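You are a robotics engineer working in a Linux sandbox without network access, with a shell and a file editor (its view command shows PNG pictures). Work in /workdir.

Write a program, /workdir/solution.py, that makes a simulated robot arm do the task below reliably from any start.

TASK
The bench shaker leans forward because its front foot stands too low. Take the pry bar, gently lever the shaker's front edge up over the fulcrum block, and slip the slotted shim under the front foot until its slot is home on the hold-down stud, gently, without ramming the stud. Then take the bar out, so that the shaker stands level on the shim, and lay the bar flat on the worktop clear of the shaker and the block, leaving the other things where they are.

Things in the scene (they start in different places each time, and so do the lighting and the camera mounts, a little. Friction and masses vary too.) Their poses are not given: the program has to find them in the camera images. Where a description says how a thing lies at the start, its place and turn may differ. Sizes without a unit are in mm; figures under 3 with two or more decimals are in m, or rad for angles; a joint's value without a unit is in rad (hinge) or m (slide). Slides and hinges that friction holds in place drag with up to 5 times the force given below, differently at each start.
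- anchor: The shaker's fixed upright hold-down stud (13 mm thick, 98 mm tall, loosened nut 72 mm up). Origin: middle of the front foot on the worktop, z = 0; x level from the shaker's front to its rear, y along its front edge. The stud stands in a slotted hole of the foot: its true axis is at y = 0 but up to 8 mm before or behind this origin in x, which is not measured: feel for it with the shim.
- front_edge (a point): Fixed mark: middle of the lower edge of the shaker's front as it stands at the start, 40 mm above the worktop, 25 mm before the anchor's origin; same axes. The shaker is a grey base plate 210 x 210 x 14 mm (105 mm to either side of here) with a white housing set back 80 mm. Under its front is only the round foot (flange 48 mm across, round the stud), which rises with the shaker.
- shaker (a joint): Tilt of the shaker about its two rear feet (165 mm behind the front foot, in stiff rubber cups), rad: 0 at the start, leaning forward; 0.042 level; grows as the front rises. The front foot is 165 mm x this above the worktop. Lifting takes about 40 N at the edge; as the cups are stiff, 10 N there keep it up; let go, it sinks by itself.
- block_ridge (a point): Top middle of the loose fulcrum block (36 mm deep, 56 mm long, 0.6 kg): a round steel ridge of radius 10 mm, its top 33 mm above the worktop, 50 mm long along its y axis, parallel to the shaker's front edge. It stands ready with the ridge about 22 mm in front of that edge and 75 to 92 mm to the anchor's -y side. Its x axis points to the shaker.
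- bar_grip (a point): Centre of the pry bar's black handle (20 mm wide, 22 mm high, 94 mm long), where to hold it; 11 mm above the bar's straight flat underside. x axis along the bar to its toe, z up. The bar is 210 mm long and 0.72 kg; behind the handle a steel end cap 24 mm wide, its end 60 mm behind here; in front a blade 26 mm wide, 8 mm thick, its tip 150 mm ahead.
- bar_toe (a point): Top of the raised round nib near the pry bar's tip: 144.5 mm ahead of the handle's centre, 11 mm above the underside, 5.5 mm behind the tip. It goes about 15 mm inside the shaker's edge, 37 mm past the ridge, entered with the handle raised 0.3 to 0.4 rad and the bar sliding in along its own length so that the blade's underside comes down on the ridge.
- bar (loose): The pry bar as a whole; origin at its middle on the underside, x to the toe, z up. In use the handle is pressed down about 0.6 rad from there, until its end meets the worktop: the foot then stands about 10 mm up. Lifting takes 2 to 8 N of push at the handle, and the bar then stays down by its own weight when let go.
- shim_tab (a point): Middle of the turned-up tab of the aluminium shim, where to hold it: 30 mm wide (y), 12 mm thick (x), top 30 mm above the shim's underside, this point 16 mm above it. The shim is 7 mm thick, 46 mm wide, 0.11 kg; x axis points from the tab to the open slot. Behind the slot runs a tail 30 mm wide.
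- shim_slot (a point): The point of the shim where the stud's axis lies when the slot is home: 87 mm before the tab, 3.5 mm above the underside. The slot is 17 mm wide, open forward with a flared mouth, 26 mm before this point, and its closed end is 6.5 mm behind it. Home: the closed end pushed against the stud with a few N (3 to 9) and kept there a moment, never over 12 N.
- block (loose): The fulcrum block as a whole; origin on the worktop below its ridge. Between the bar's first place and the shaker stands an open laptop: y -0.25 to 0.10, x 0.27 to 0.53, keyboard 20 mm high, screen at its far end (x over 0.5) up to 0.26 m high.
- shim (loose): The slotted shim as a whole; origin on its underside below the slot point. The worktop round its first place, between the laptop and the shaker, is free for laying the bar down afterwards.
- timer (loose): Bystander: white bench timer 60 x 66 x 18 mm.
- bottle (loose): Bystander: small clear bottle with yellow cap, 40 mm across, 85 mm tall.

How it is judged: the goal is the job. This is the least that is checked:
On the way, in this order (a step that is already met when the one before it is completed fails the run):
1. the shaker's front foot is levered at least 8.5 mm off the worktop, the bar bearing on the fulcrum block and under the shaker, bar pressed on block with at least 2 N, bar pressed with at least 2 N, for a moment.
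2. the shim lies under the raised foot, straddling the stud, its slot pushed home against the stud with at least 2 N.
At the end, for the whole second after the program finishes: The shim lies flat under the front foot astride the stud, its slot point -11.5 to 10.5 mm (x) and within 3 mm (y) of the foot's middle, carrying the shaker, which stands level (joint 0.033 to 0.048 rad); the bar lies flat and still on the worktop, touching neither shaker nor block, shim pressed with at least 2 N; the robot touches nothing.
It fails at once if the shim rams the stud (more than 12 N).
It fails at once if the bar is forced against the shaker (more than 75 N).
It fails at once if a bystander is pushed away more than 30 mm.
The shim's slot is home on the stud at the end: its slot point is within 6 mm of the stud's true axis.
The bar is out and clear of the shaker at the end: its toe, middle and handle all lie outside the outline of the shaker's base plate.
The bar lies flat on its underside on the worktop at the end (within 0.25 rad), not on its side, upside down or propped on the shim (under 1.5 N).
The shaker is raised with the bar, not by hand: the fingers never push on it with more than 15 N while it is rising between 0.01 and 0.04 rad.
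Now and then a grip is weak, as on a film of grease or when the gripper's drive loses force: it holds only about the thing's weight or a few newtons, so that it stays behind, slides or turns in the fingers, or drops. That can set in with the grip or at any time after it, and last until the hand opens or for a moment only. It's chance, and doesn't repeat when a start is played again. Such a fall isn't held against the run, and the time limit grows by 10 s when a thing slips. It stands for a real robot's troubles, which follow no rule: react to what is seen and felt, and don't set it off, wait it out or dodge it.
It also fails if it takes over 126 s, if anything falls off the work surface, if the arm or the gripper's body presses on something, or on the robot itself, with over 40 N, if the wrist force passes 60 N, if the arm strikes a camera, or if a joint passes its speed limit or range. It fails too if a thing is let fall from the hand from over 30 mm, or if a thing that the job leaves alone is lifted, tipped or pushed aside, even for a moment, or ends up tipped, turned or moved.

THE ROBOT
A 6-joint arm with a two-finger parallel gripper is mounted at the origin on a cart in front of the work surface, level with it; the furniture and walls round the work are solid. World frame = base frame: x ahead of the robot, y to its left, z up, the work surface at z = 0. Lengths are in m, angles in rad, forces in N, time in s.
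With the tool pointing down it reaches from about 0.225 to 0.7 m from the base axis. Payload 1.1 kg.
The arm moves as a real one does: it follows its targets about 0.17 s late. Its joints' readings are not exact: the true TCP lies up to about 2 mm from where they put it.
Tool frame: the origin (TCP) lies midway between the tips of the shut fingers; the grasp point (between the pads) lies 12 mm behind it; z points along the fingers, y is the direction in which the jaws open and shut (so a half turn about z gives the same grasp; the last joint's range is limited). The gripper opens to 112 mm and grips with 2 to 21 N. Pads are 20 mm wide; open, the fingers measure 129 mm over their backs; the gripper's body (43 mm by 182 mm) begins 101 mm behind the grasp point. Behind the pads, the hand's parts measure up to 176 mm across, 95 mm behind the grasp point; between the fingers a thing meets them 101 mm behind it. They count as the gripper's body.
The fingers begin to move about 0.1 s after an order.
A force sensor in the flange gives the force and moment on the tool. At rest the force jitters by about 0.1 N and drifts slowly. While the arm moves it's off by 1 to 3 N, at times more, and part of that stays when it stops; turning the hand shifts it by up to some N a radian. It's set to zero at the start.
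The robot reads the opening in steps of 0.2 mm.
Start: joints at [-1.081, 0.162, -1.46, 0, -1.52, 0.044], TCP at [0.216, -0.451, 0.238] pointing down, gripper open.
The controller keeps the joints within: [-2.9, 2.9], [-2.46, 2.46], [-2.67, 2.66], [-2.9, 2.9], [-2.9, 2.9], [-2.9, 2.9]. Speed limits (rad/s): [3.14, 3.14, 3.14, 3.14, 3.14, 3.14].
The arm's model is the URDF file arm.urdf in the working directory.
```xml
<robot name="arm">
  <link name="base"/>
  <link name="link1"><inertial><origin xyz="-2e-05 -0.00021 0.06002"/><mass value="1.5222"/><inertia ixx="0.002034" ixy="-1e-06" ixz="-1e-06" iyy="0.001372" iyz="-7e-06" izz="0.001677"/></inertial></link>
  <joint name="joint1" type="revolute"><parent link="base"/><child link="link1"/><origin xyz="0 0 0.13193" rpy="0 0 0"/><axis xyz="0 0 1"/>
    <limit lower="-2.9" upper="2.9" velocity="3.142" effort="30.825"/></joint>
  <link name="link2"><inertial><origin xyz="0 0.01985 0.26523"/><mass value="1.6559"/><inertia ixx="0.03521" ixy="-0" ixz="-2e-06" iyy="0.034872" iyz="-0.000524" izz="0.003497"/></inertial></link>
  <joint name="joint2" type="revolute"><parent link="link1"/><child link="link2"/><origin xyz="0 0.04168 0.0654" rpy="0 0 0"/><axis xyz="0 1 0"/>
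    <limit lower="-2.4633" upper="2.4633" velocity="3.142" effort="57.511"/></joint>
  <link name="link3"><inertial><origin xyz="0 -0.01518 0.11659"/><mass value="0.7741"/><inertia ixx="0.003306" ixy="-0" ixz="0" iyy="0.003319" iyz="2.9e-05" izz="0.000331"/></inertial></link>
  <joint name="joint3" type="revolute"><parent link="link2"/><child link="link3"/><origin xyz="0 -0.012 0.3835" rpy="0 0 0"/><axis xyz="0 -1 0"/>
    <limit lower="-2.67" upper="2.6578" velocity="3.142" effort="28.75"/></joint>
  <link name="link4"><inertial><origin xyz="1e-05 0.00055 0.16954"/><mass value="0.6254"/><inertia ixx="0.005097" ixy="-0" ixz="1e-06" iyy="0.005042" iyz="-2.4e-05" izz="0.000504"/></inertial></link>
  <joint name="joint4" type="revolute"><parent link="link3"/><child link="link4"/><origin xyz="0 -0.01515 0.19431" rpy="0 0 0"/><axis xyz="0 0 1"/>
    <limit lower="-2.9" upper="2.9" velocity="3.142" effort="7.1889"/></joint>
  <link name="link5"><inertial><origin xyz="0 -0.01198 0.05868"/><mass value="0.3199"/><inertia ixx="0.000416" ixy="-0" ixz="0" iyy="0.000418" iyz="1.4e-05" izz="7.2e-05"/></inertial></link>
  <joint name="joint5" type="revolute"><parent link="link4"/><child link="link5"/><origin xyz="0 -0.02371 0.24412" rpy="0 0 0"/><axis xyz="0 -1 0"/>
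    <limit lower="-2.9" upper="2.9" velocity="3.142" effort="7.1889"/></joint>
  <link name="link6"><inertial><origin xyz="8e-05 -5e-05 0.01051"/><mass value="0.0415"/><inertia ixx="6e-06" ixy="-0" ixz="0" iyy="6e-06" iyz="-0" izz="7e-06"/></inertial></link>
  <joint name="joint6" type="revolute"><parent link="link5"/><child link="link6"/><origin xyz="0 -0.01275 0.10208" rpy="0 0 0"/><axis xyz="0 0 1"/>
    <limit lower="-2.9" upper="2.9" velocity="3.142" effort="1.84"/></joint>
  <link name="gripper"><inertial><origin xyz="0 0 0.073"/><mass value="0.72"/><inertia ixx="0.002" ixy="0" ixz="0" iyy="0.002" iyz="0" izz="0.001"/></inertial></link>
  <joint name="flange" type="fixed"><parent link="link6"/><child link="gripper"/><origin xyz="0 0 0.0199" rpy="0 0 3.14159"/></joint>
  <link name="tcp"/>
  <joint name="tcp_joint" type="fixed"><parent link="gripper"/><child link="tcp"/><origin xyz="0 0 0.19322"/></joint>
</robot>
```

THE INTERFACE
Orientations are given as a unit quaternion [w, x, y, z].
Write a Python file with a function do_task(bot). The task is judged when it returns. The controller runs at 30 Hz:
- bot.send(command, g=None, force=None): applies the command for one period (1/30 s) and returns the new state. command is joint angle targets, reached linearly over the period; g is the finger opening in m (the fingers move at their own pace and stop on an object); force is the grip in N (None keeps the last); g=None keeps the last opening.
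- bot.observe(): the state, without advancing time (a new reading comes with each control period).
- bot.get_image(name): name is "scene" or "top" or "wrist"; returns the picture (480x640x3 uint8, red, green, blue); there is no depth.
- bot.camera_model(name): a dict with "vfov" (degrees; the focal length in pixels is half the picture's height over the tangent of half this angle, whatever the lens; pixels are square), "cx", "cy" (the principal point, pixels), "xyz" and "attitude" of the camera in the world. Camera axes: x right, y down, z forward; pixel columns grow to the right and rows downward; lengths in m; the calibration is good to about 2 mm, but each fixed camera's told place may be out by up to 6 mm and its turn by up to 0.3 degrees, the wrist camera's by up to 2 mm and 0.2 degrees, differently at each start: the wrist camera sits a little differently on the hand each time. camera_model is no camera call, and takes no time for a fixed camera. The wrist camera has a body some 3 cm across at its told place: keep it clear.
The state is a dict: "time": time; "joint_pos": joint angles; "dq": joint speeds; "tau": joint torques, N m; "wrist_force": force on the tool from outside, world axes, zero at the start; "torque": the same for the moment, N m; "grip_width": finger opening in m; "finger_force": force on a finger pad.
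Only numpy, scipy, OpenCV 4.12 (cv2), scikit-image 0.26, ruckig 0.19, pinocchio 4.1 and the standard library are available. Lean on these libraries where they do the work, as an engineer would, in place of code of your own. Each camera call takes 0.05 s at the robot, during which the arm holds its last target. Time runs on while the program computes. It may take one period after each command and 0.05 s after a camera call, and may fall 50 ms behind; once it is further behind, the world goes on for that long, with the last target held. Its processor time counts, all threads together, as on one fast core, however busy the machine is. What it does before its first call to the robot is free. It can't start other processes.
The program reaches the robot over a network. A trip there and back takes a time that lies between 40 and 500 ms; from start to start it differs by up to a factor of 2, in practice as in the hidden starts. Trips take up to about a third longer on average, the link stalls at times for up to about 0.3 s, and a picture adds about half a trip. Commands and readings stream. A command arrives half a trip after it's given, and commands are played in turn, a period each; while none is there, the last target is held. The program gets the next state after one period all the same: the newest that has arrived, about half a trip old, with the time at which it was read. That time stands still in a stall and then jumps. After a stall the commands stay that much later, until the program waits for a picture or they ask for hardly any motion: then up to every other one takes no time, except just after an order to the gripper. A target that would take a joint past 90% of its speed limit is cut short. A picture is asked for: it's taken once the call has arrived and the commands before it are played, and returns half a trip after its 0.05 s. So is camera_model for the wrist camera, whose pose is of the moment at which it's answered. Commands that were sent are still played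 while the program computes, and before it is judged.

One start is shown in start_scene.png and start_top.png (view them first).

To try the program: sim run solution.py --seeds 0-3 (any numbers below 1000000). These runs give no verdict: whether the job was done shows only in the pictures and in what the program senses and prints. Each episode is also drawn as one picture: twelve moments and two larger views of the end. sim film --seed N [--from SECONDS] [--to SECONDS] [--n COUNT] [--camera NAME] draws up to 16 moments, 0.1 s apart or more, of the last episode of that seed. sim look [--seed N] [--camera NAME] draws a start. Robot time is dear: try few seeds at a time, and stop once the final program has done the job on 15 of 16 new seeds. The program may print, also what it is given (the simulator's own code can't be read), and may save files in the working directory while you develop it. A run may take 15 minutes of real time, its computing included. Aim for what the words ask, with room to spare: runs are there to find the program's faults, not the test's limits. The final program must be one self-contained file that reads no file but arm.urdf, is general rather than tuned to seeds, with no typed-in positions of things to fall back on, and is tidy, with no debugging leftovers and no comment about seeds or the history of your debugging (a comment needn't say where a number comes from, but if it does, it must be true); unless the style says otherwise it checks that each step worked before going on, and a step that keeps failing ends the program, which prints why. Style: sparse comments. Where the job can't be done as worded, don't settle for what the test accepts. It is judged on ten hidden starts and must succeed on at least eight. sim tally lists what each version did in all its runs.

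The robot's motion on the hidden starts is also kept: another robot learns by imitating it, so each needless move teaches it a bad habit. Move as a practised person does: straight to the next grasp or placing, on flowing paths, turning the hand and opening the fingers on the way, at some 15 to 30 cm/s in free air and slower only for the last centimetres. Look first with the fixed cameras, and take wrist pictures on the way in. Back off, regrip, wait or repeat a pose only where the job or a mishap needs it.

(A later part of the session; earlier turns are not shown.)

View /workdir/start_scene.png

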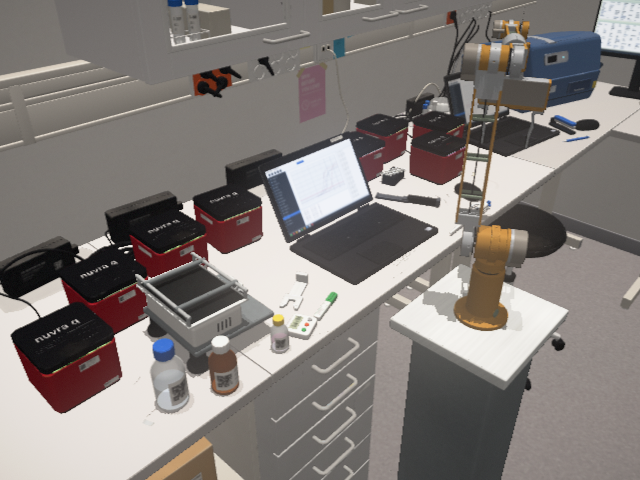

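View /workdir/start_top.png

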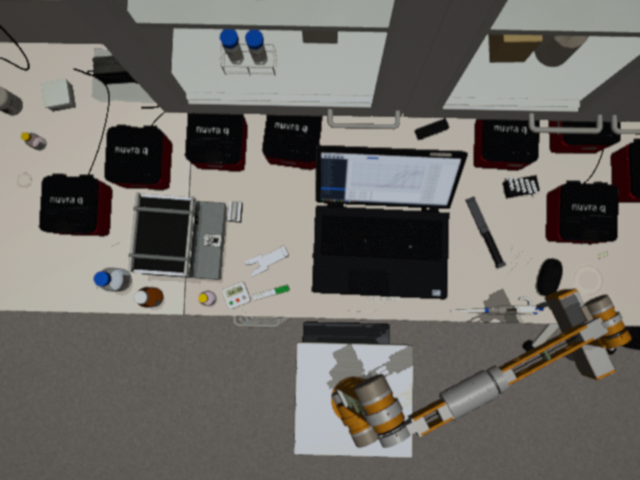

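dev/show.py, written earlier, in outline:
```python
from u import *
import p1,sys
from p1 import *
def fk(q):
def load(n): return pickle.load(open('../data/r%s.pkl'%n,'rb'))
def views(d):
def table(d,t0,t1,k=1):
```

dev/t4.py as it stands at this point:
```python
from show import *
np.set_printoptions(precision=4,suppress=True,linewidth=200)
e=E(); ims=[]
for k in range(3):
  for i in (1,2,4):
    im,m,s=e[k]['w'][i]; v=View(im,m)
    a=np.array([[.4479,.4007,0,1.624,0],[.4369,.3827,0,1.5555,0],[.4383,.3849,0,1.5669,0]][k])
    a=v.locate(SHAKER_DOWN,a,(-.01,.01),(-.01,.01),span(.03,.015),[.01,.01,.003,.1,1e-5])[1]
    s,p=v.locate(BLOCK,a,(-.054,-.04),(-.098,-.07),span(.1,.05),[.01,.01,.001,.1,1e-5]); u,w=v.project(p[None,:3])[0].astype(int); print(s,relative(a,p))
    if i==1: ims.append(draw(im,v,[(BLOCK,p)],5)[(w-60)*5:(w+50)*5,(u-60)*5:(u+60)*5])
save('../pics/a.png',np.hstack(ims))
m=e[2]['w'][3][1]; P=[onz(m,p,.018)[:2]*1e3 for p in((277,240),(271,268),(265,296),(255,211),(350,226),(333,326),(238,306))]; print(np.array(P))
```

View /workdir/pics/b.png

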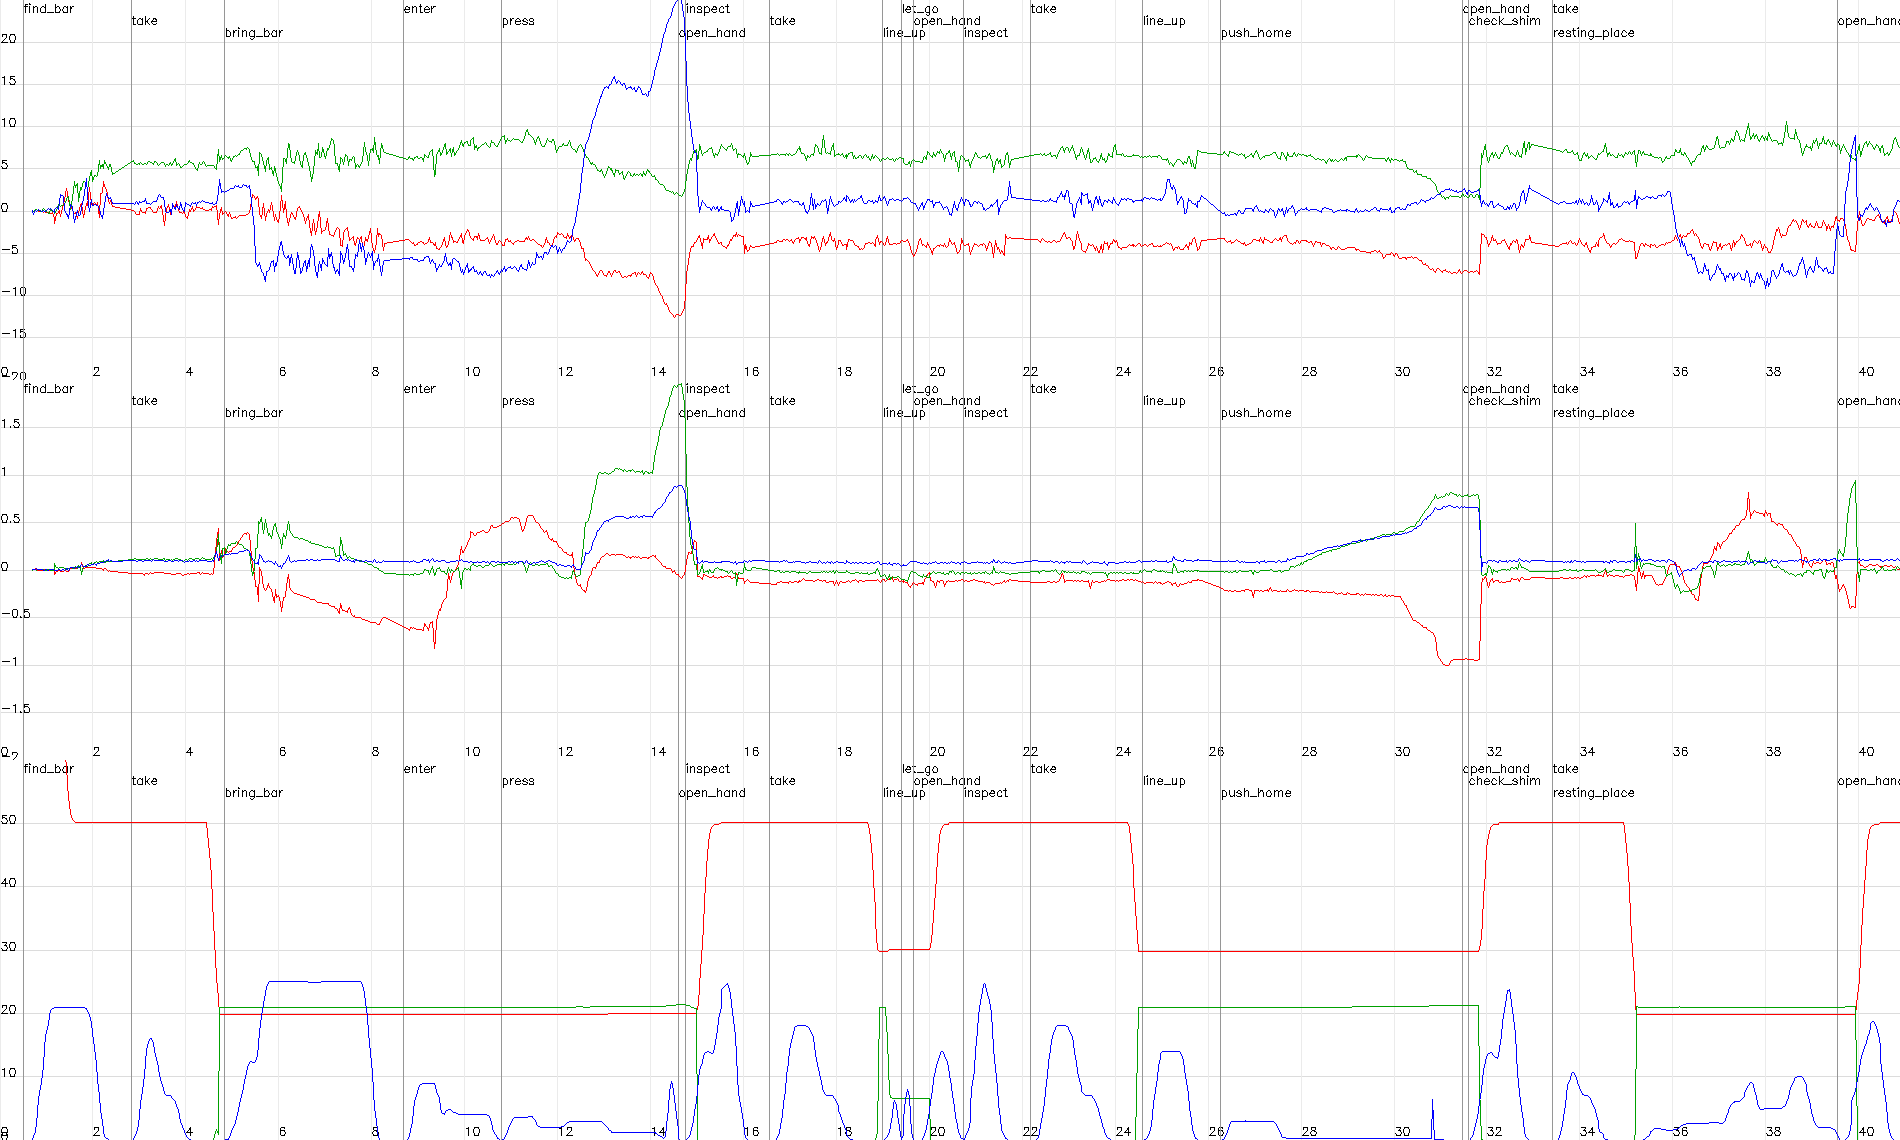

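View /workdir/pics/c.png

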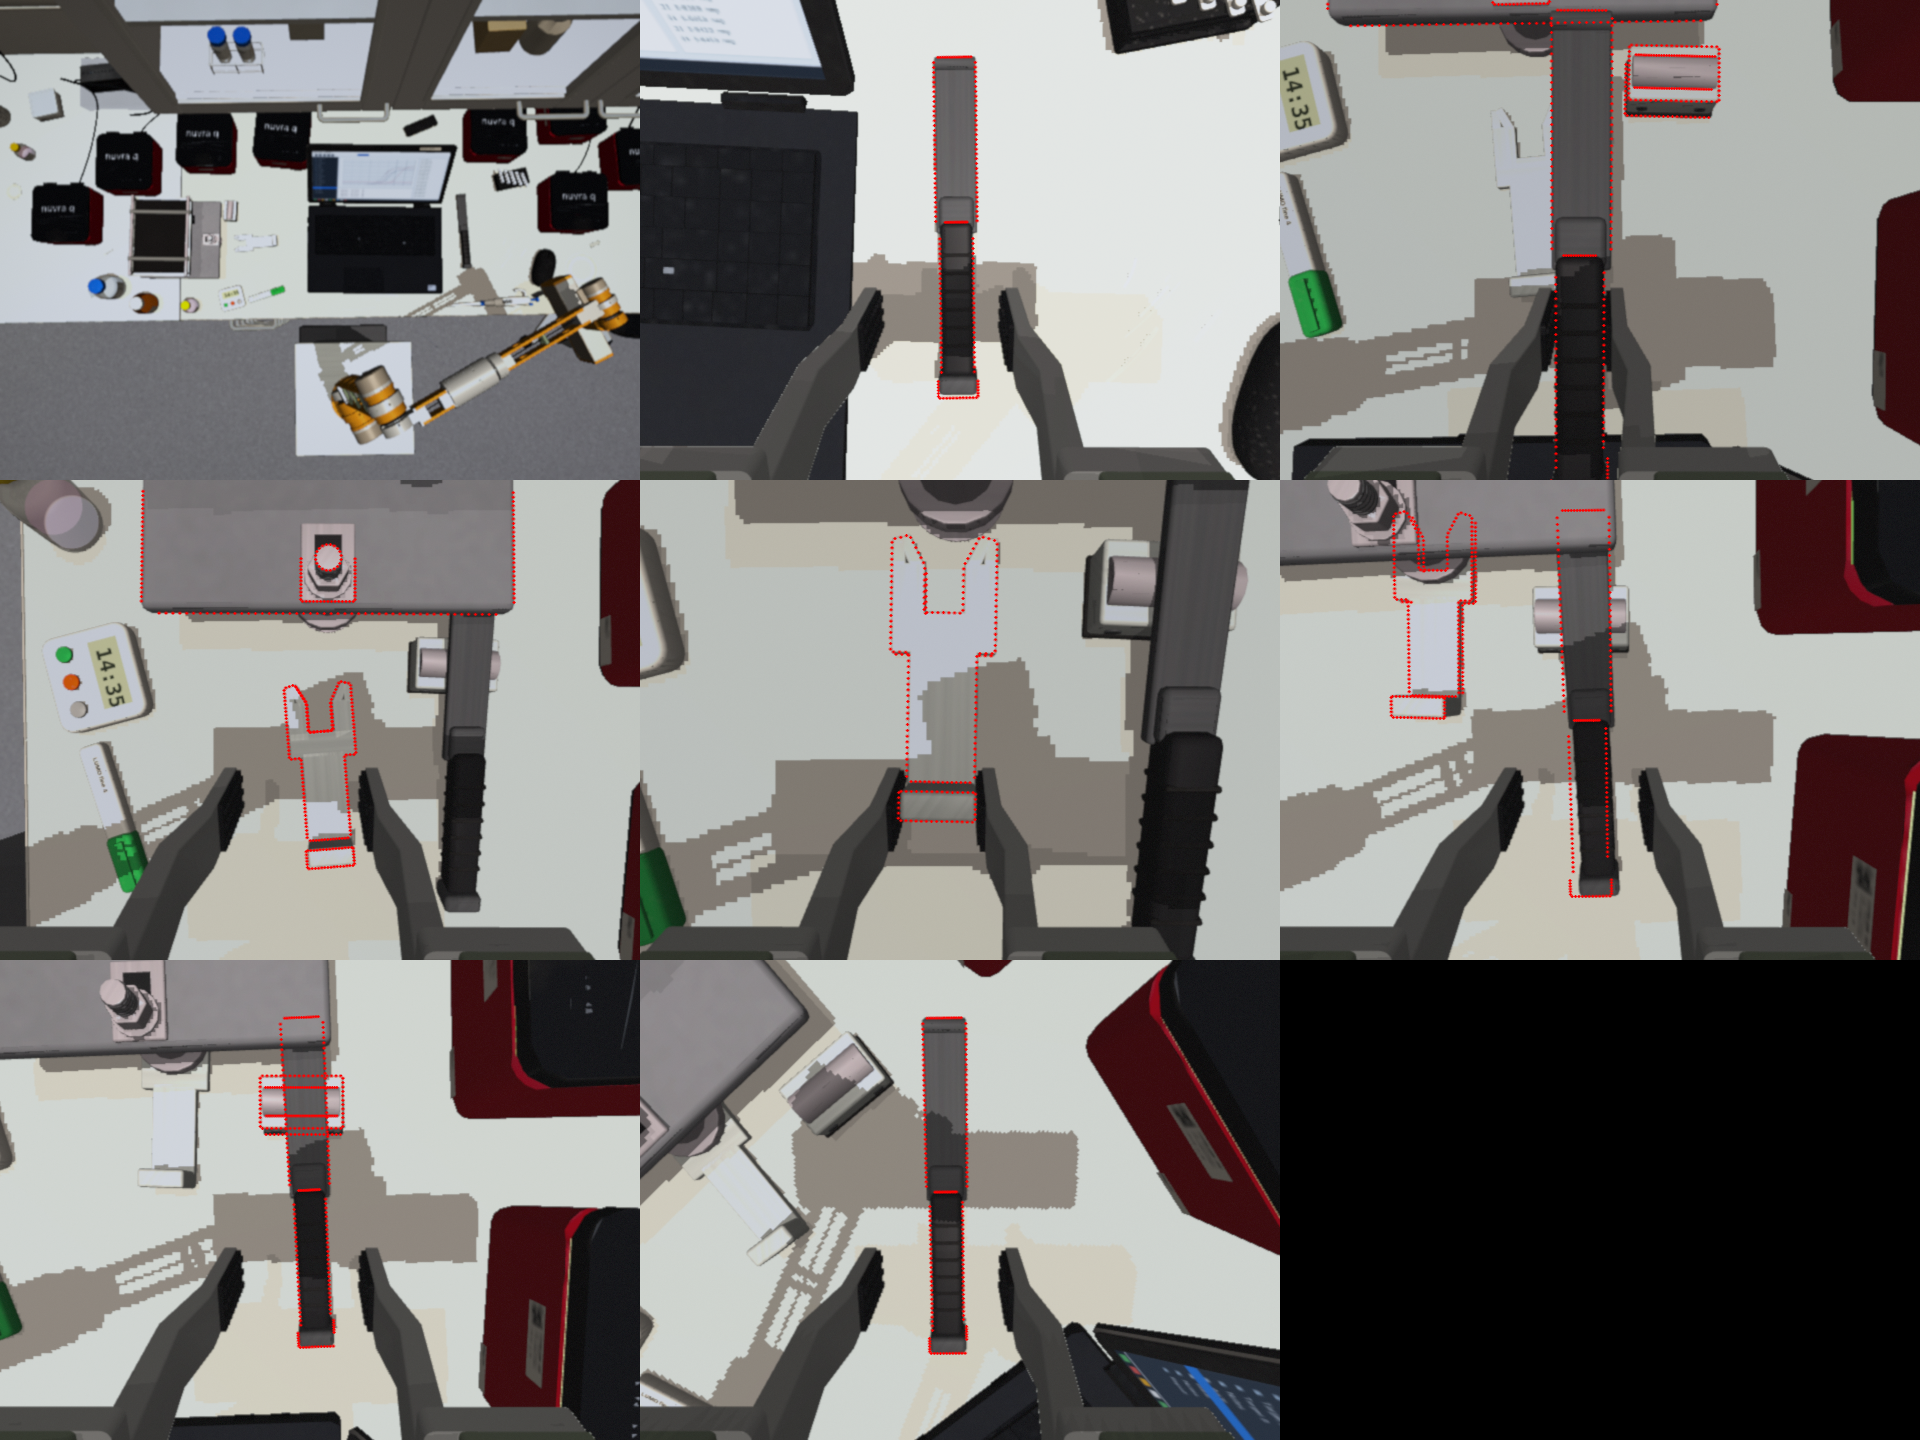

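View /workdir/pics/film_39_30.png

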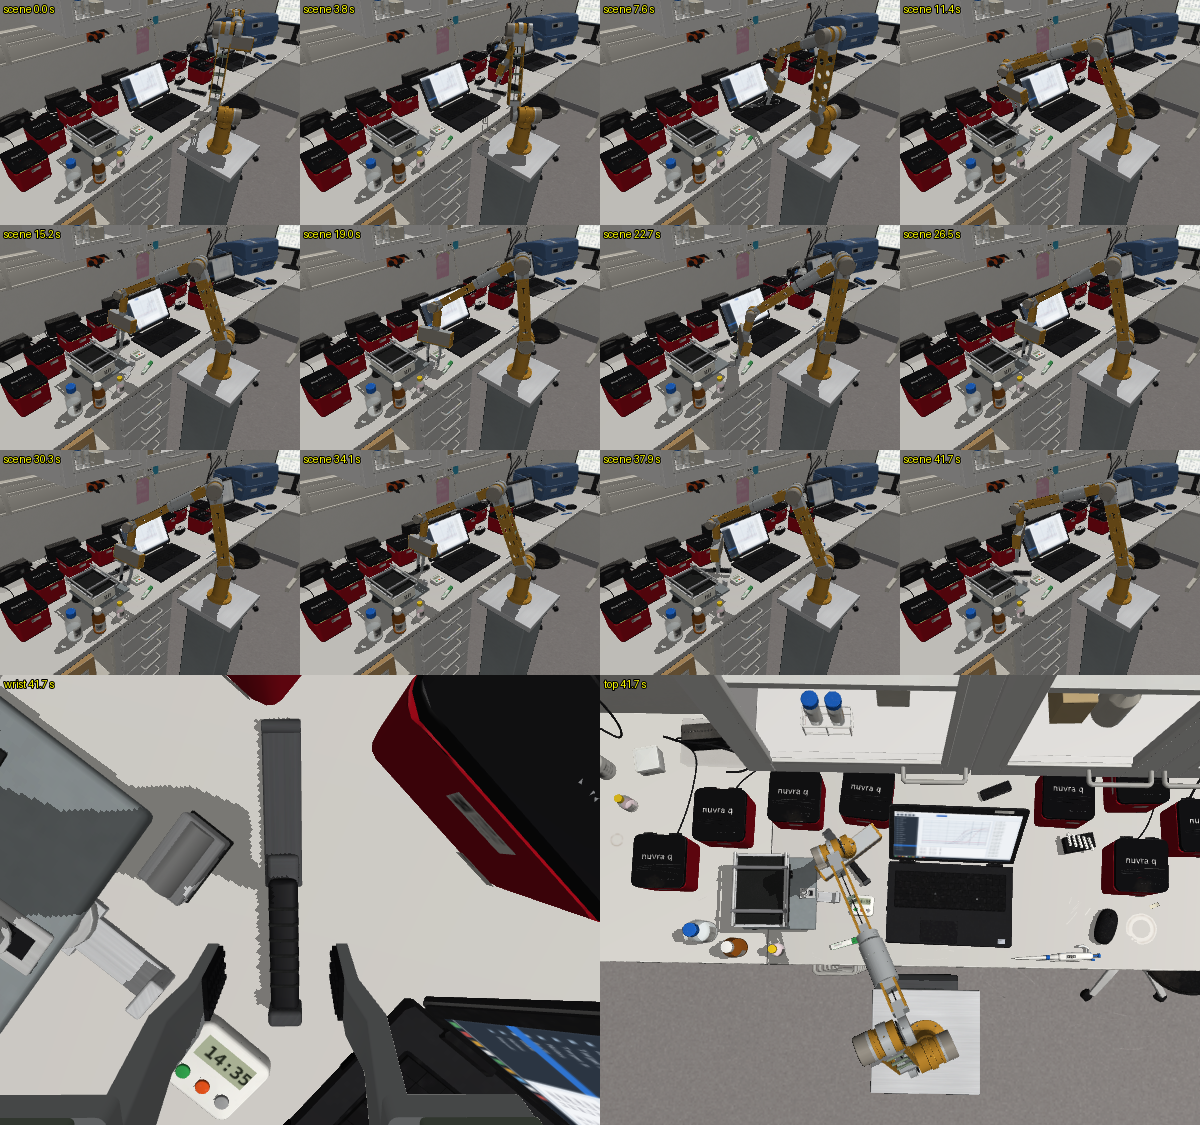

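```bash
cd /workdir/dev; cat > t6.py <<'E'
from show import *
np.set_printoptions(precision=2,suppress=True,linewidth=200,floatmode='fixed')
for n in (1783,1803,1823):
    d=load(n); V=views(d); L=d['log']; t=np.array([s['time'] for q,s in L]); gaps=[i for i in range(len(t)-1) if t[i+1]-t[i]>.2 and abs(L[i][0]-L[i-2][0]).max()<1e-6]
    mount=None
    for k,v in enumerate(V[1:],1):
        # hand pose used for the view
        i=min(gaps,key=lambda i:np.linalg.norm(frame(fk(L[i][0]))@[.07832,-.01247,.17393,1]-v.T[:,3]))
        c=lambda q:(frame(fk(q))@[.07832,-.01247,.17393,1])[:3]
        goal=c(L[i][0]); print(n,k,'t %.2f %.2f'%(t[i],t[i+1]),'before',(c(L[i-3][1]['joint_pos'])-goal)*1e3,(c(L[i][1]['joint_pos'])-goal)*1e3,'used',(v.T[:3,3]-goal)*1e3,'after',(c(L[i+1][1]['joint_pos'])-goal)*1e3,[(nm,p[:2]*1e3) for j,nm,p in d['shown'] if j==k and 'SHAK' in nm])
# residuals of the bar model in flat views
R={}
for n in (1783,1803,1823,1363):
    d=load(n); V=views(d)
    for j,nm,p in d['shown']:
        if nm=='BAR' and j in(1,len(V)-1):
            pts,uv,nr,st=V[j].profiles(BAR,p,5); off=np.arange(-5,5.5,.5)[st.argmax(1)]
            w=V[j].on_plane(uv+off[:,None]*nr,0); Tm=np.linalg.inv(frame(p))
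            for P,u,o,m in zip(pts,uv,off,nr):
                z=apply(frame(p),P)[2]; e=(apply(Tm,V[j].on_plane((u+o*m)[None],z))[0]-P)*1e3
                x,y=P[:2]*1e3
                key=('tip' if x>148 else 'blade' if x>47 or (abs(y)>11.5 and x>0) else 'collar' if x>40 else 'handle%d'%(x//22) if x>-47 else 'capend' if x<-58.5 else 'cap')
                R.setdefault(key,{}).setdefault((n,j),[]).append(e[0] if key in('tip','collar','capend') else e[1]*np.sign(y))
for k,r in R.items(): print(k,np.array([np.mean(x) for x in r.values()]))
d=load(1823);V=views(d); p=[p for j,nm,p in d['shown'] if j==1][0]
save('../pics/a.png',np.vstack([draw(V[1].raw,V[1],[(BAR,p)],5)[:,1400:1900].transpose(1,0,2),draw(V[5].raw,V[5],[(BAR,[p for j,nm,p in d['shown'] if j==5][0])],5)[:,1350:1850].transpose(1,0,2)]))
E
python3 t6.py | sed 's/array//g'
```

View /workdir/pics/a.png

```text
1783 1 t 2.42 2.87 before [-18.61 -19.49  22.51] [-9.90 -8.33 12.47] used [-0.07  2.03  0.12] after [0.01 2.11 0.14] []
1783 2 t 8.27 8.77 before [-18.32 -51.33  -3.68] [-12.77 -29.89  -1.77] used [-1.45  0.16 -0.14] after [-1.15  0.22 -0.19] [('SHAKER_DOWN', ([449.91, 400.59]))]
1783 3 t 16.19 16.70 before [ 44.28   6.70 -15.42] [25.03  4.76 -6.60] used [-0.28  1.73  0.74] after [-0.01  0.78 -0.04] [('SHAKER_UP', ([446.27, 399.55]))]
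1783 4 t 21.77 22.30 before [-14.27 -29.22 -13.16] [ -9.01 -14.07  -6.04] used [-0.93  0.21 -0.05] after [-0.41 -0.14 -0.18] [('SHAKER_UP', ([450.70, 399.06]))]
1783 5 t 25.86 26.31 before [-21.76 -25.56  -1.47] [-14.21 -15.58  -1.49] used [-1.68  0.87 -1.08] after [-1.90  0.84 -0.96] []
1783 6 t 32.95 33.53 before [-37.12  16.91  -2.03] [-25.13  11.53   0.04] used [ 0.13 -0.74  0.74] after [ 0.27 -0.69  0.29] []
1783 7 t 32.95 33.53 before [-37.12  16.91  -2.03] [-25.13  11.53   0.04] used [ 31.47 -58.36  14.66] after [ 0.27 -0.69  0.29] []
1803 1 t 2.56 3.19 before [-46.85 -48.62  39.37] [-30.17 -30.43  26.93] used [0.44 1.61 0.51] after [0.44 1.53 0.34] []
1803 2 t 8.62 9.26 before [-16.57 -75.35  -7.37] [-11.91 -52.45  -5.16] used [-0.42 -0.71 -0.36] after [-0.31 -0.63 -0.35] [('SHAKER_DOWN', ([437.70, 384.07]))]
1803 3 t 16.77 17.50 before [ 88.50   1.91 -36.34] [ 59.97   1.46 -21.65] used [0.56 0.18 0.52] after [0.22 0.05 0.04] [('SHAKER_UP', ([433.05, 382.15]))]
1803 4 t 20.53 21.13 before [ -1.83 -33.54  -1.48] [ -2.75 -27.68  -1.50] used [-2.02  1.14 -1.22] after [-2.32  1.06 -1.11] []
1803 5 t 27.77 28.42 before [-67.01  27.84  -8.40] [-53.06  22.15  -4.49] used [ 0.31 -1.12  0.57] after [ 0.36 -1.09  0.39] []
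1803 6 t 29.11 29.96 before [  0.02  15.96 -41.34] [ -1.64  15.65 -37.60] used [ 0.08 -0.08 -0.31] after [-0.30  0.22 -0.21] []
1803 7 t 29.11 29.96 before [  0.02  15.96 -41.34] [ -1.64  15.65 -37.60] used [ 29.42 -13.98 -27.04] after [-0.30  0.22 -0.21] []
1823 1 t 2.44 2.94 before [-29.68 -18.12  28.84] [-18.37  -7.59  16.12] used [0.44 2.06 0.19] after [0.40 2.26 0.20] []
1823 2 t 8.42 8.97 before [-12.44 -56.86  -5.85] [ -8.35 -35.01  -3.36] used [-0.52 -0.76 -0.27] after [-0.13 -0.57 -0.26] [('SHAKER_DOWN', ([426.47, 347.95]))]
1823 3 t 16.48 17.07 before [ 59.33   4.24 -19.97] [36.64  2.12 -9.97] used [ 0.86 -0.36  0.43] after [ 0.55 -0.27  0.02] [('SHAKER_UP', ([423.69, 347.06]))]
1823 4 t 21.71 22.21 before [-3.84  3.95 -1.46] [-2.71  2.52 -1.47] used [-0.44 -0.53 -1.30] after [-0.63 -0.39 -1.26] []
1823 5 t 30.99 31.58 before [-51.53  24.89  -3.67] [-25.94  11.62  -0.11] used [ 0.03 -0.77  0.51] after [ 0.16 -0.73  0.19] []
1823 6 t 30.99 31.58 before [-51.53  24.89  -3.67] [-25.94  11.62  -0.11] used [49.05 -5.56 14.85] after [ 0.16 -0.73  0.19] []
blade [ 0.24  0.02 -0.11 -0.08 -0.03 -0.06]
tip [ 0.31  0.00  0.02 -0.00 -0.31  0.04]
handle-3 [ 0.91 -0.18  1.21 -0.01  0.91  0.15]
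handle0 [-0.19 -0.22 -0.34 -0.26 -0.30 -0.38]
handle1 [-0.00 -0.18 -0.51 -0.41 -0.36 -0.25]
handle-1 [-0.04 -0.28 -0.37 -0.23 -0.13 -0.30]
handle-2 [-0.22 -0.32 -0.43 -0.35 -0.09 -0.30]
cap [-0.15 -0.37 -0.49 -0.24 -0.00 -0.37]
capend [ 0.00 -0.05  1.64 -0.02  0.25 -0.05]
collar [-0.75 -0.00 -0.17 -0.04 -1.29 -0.04]
```

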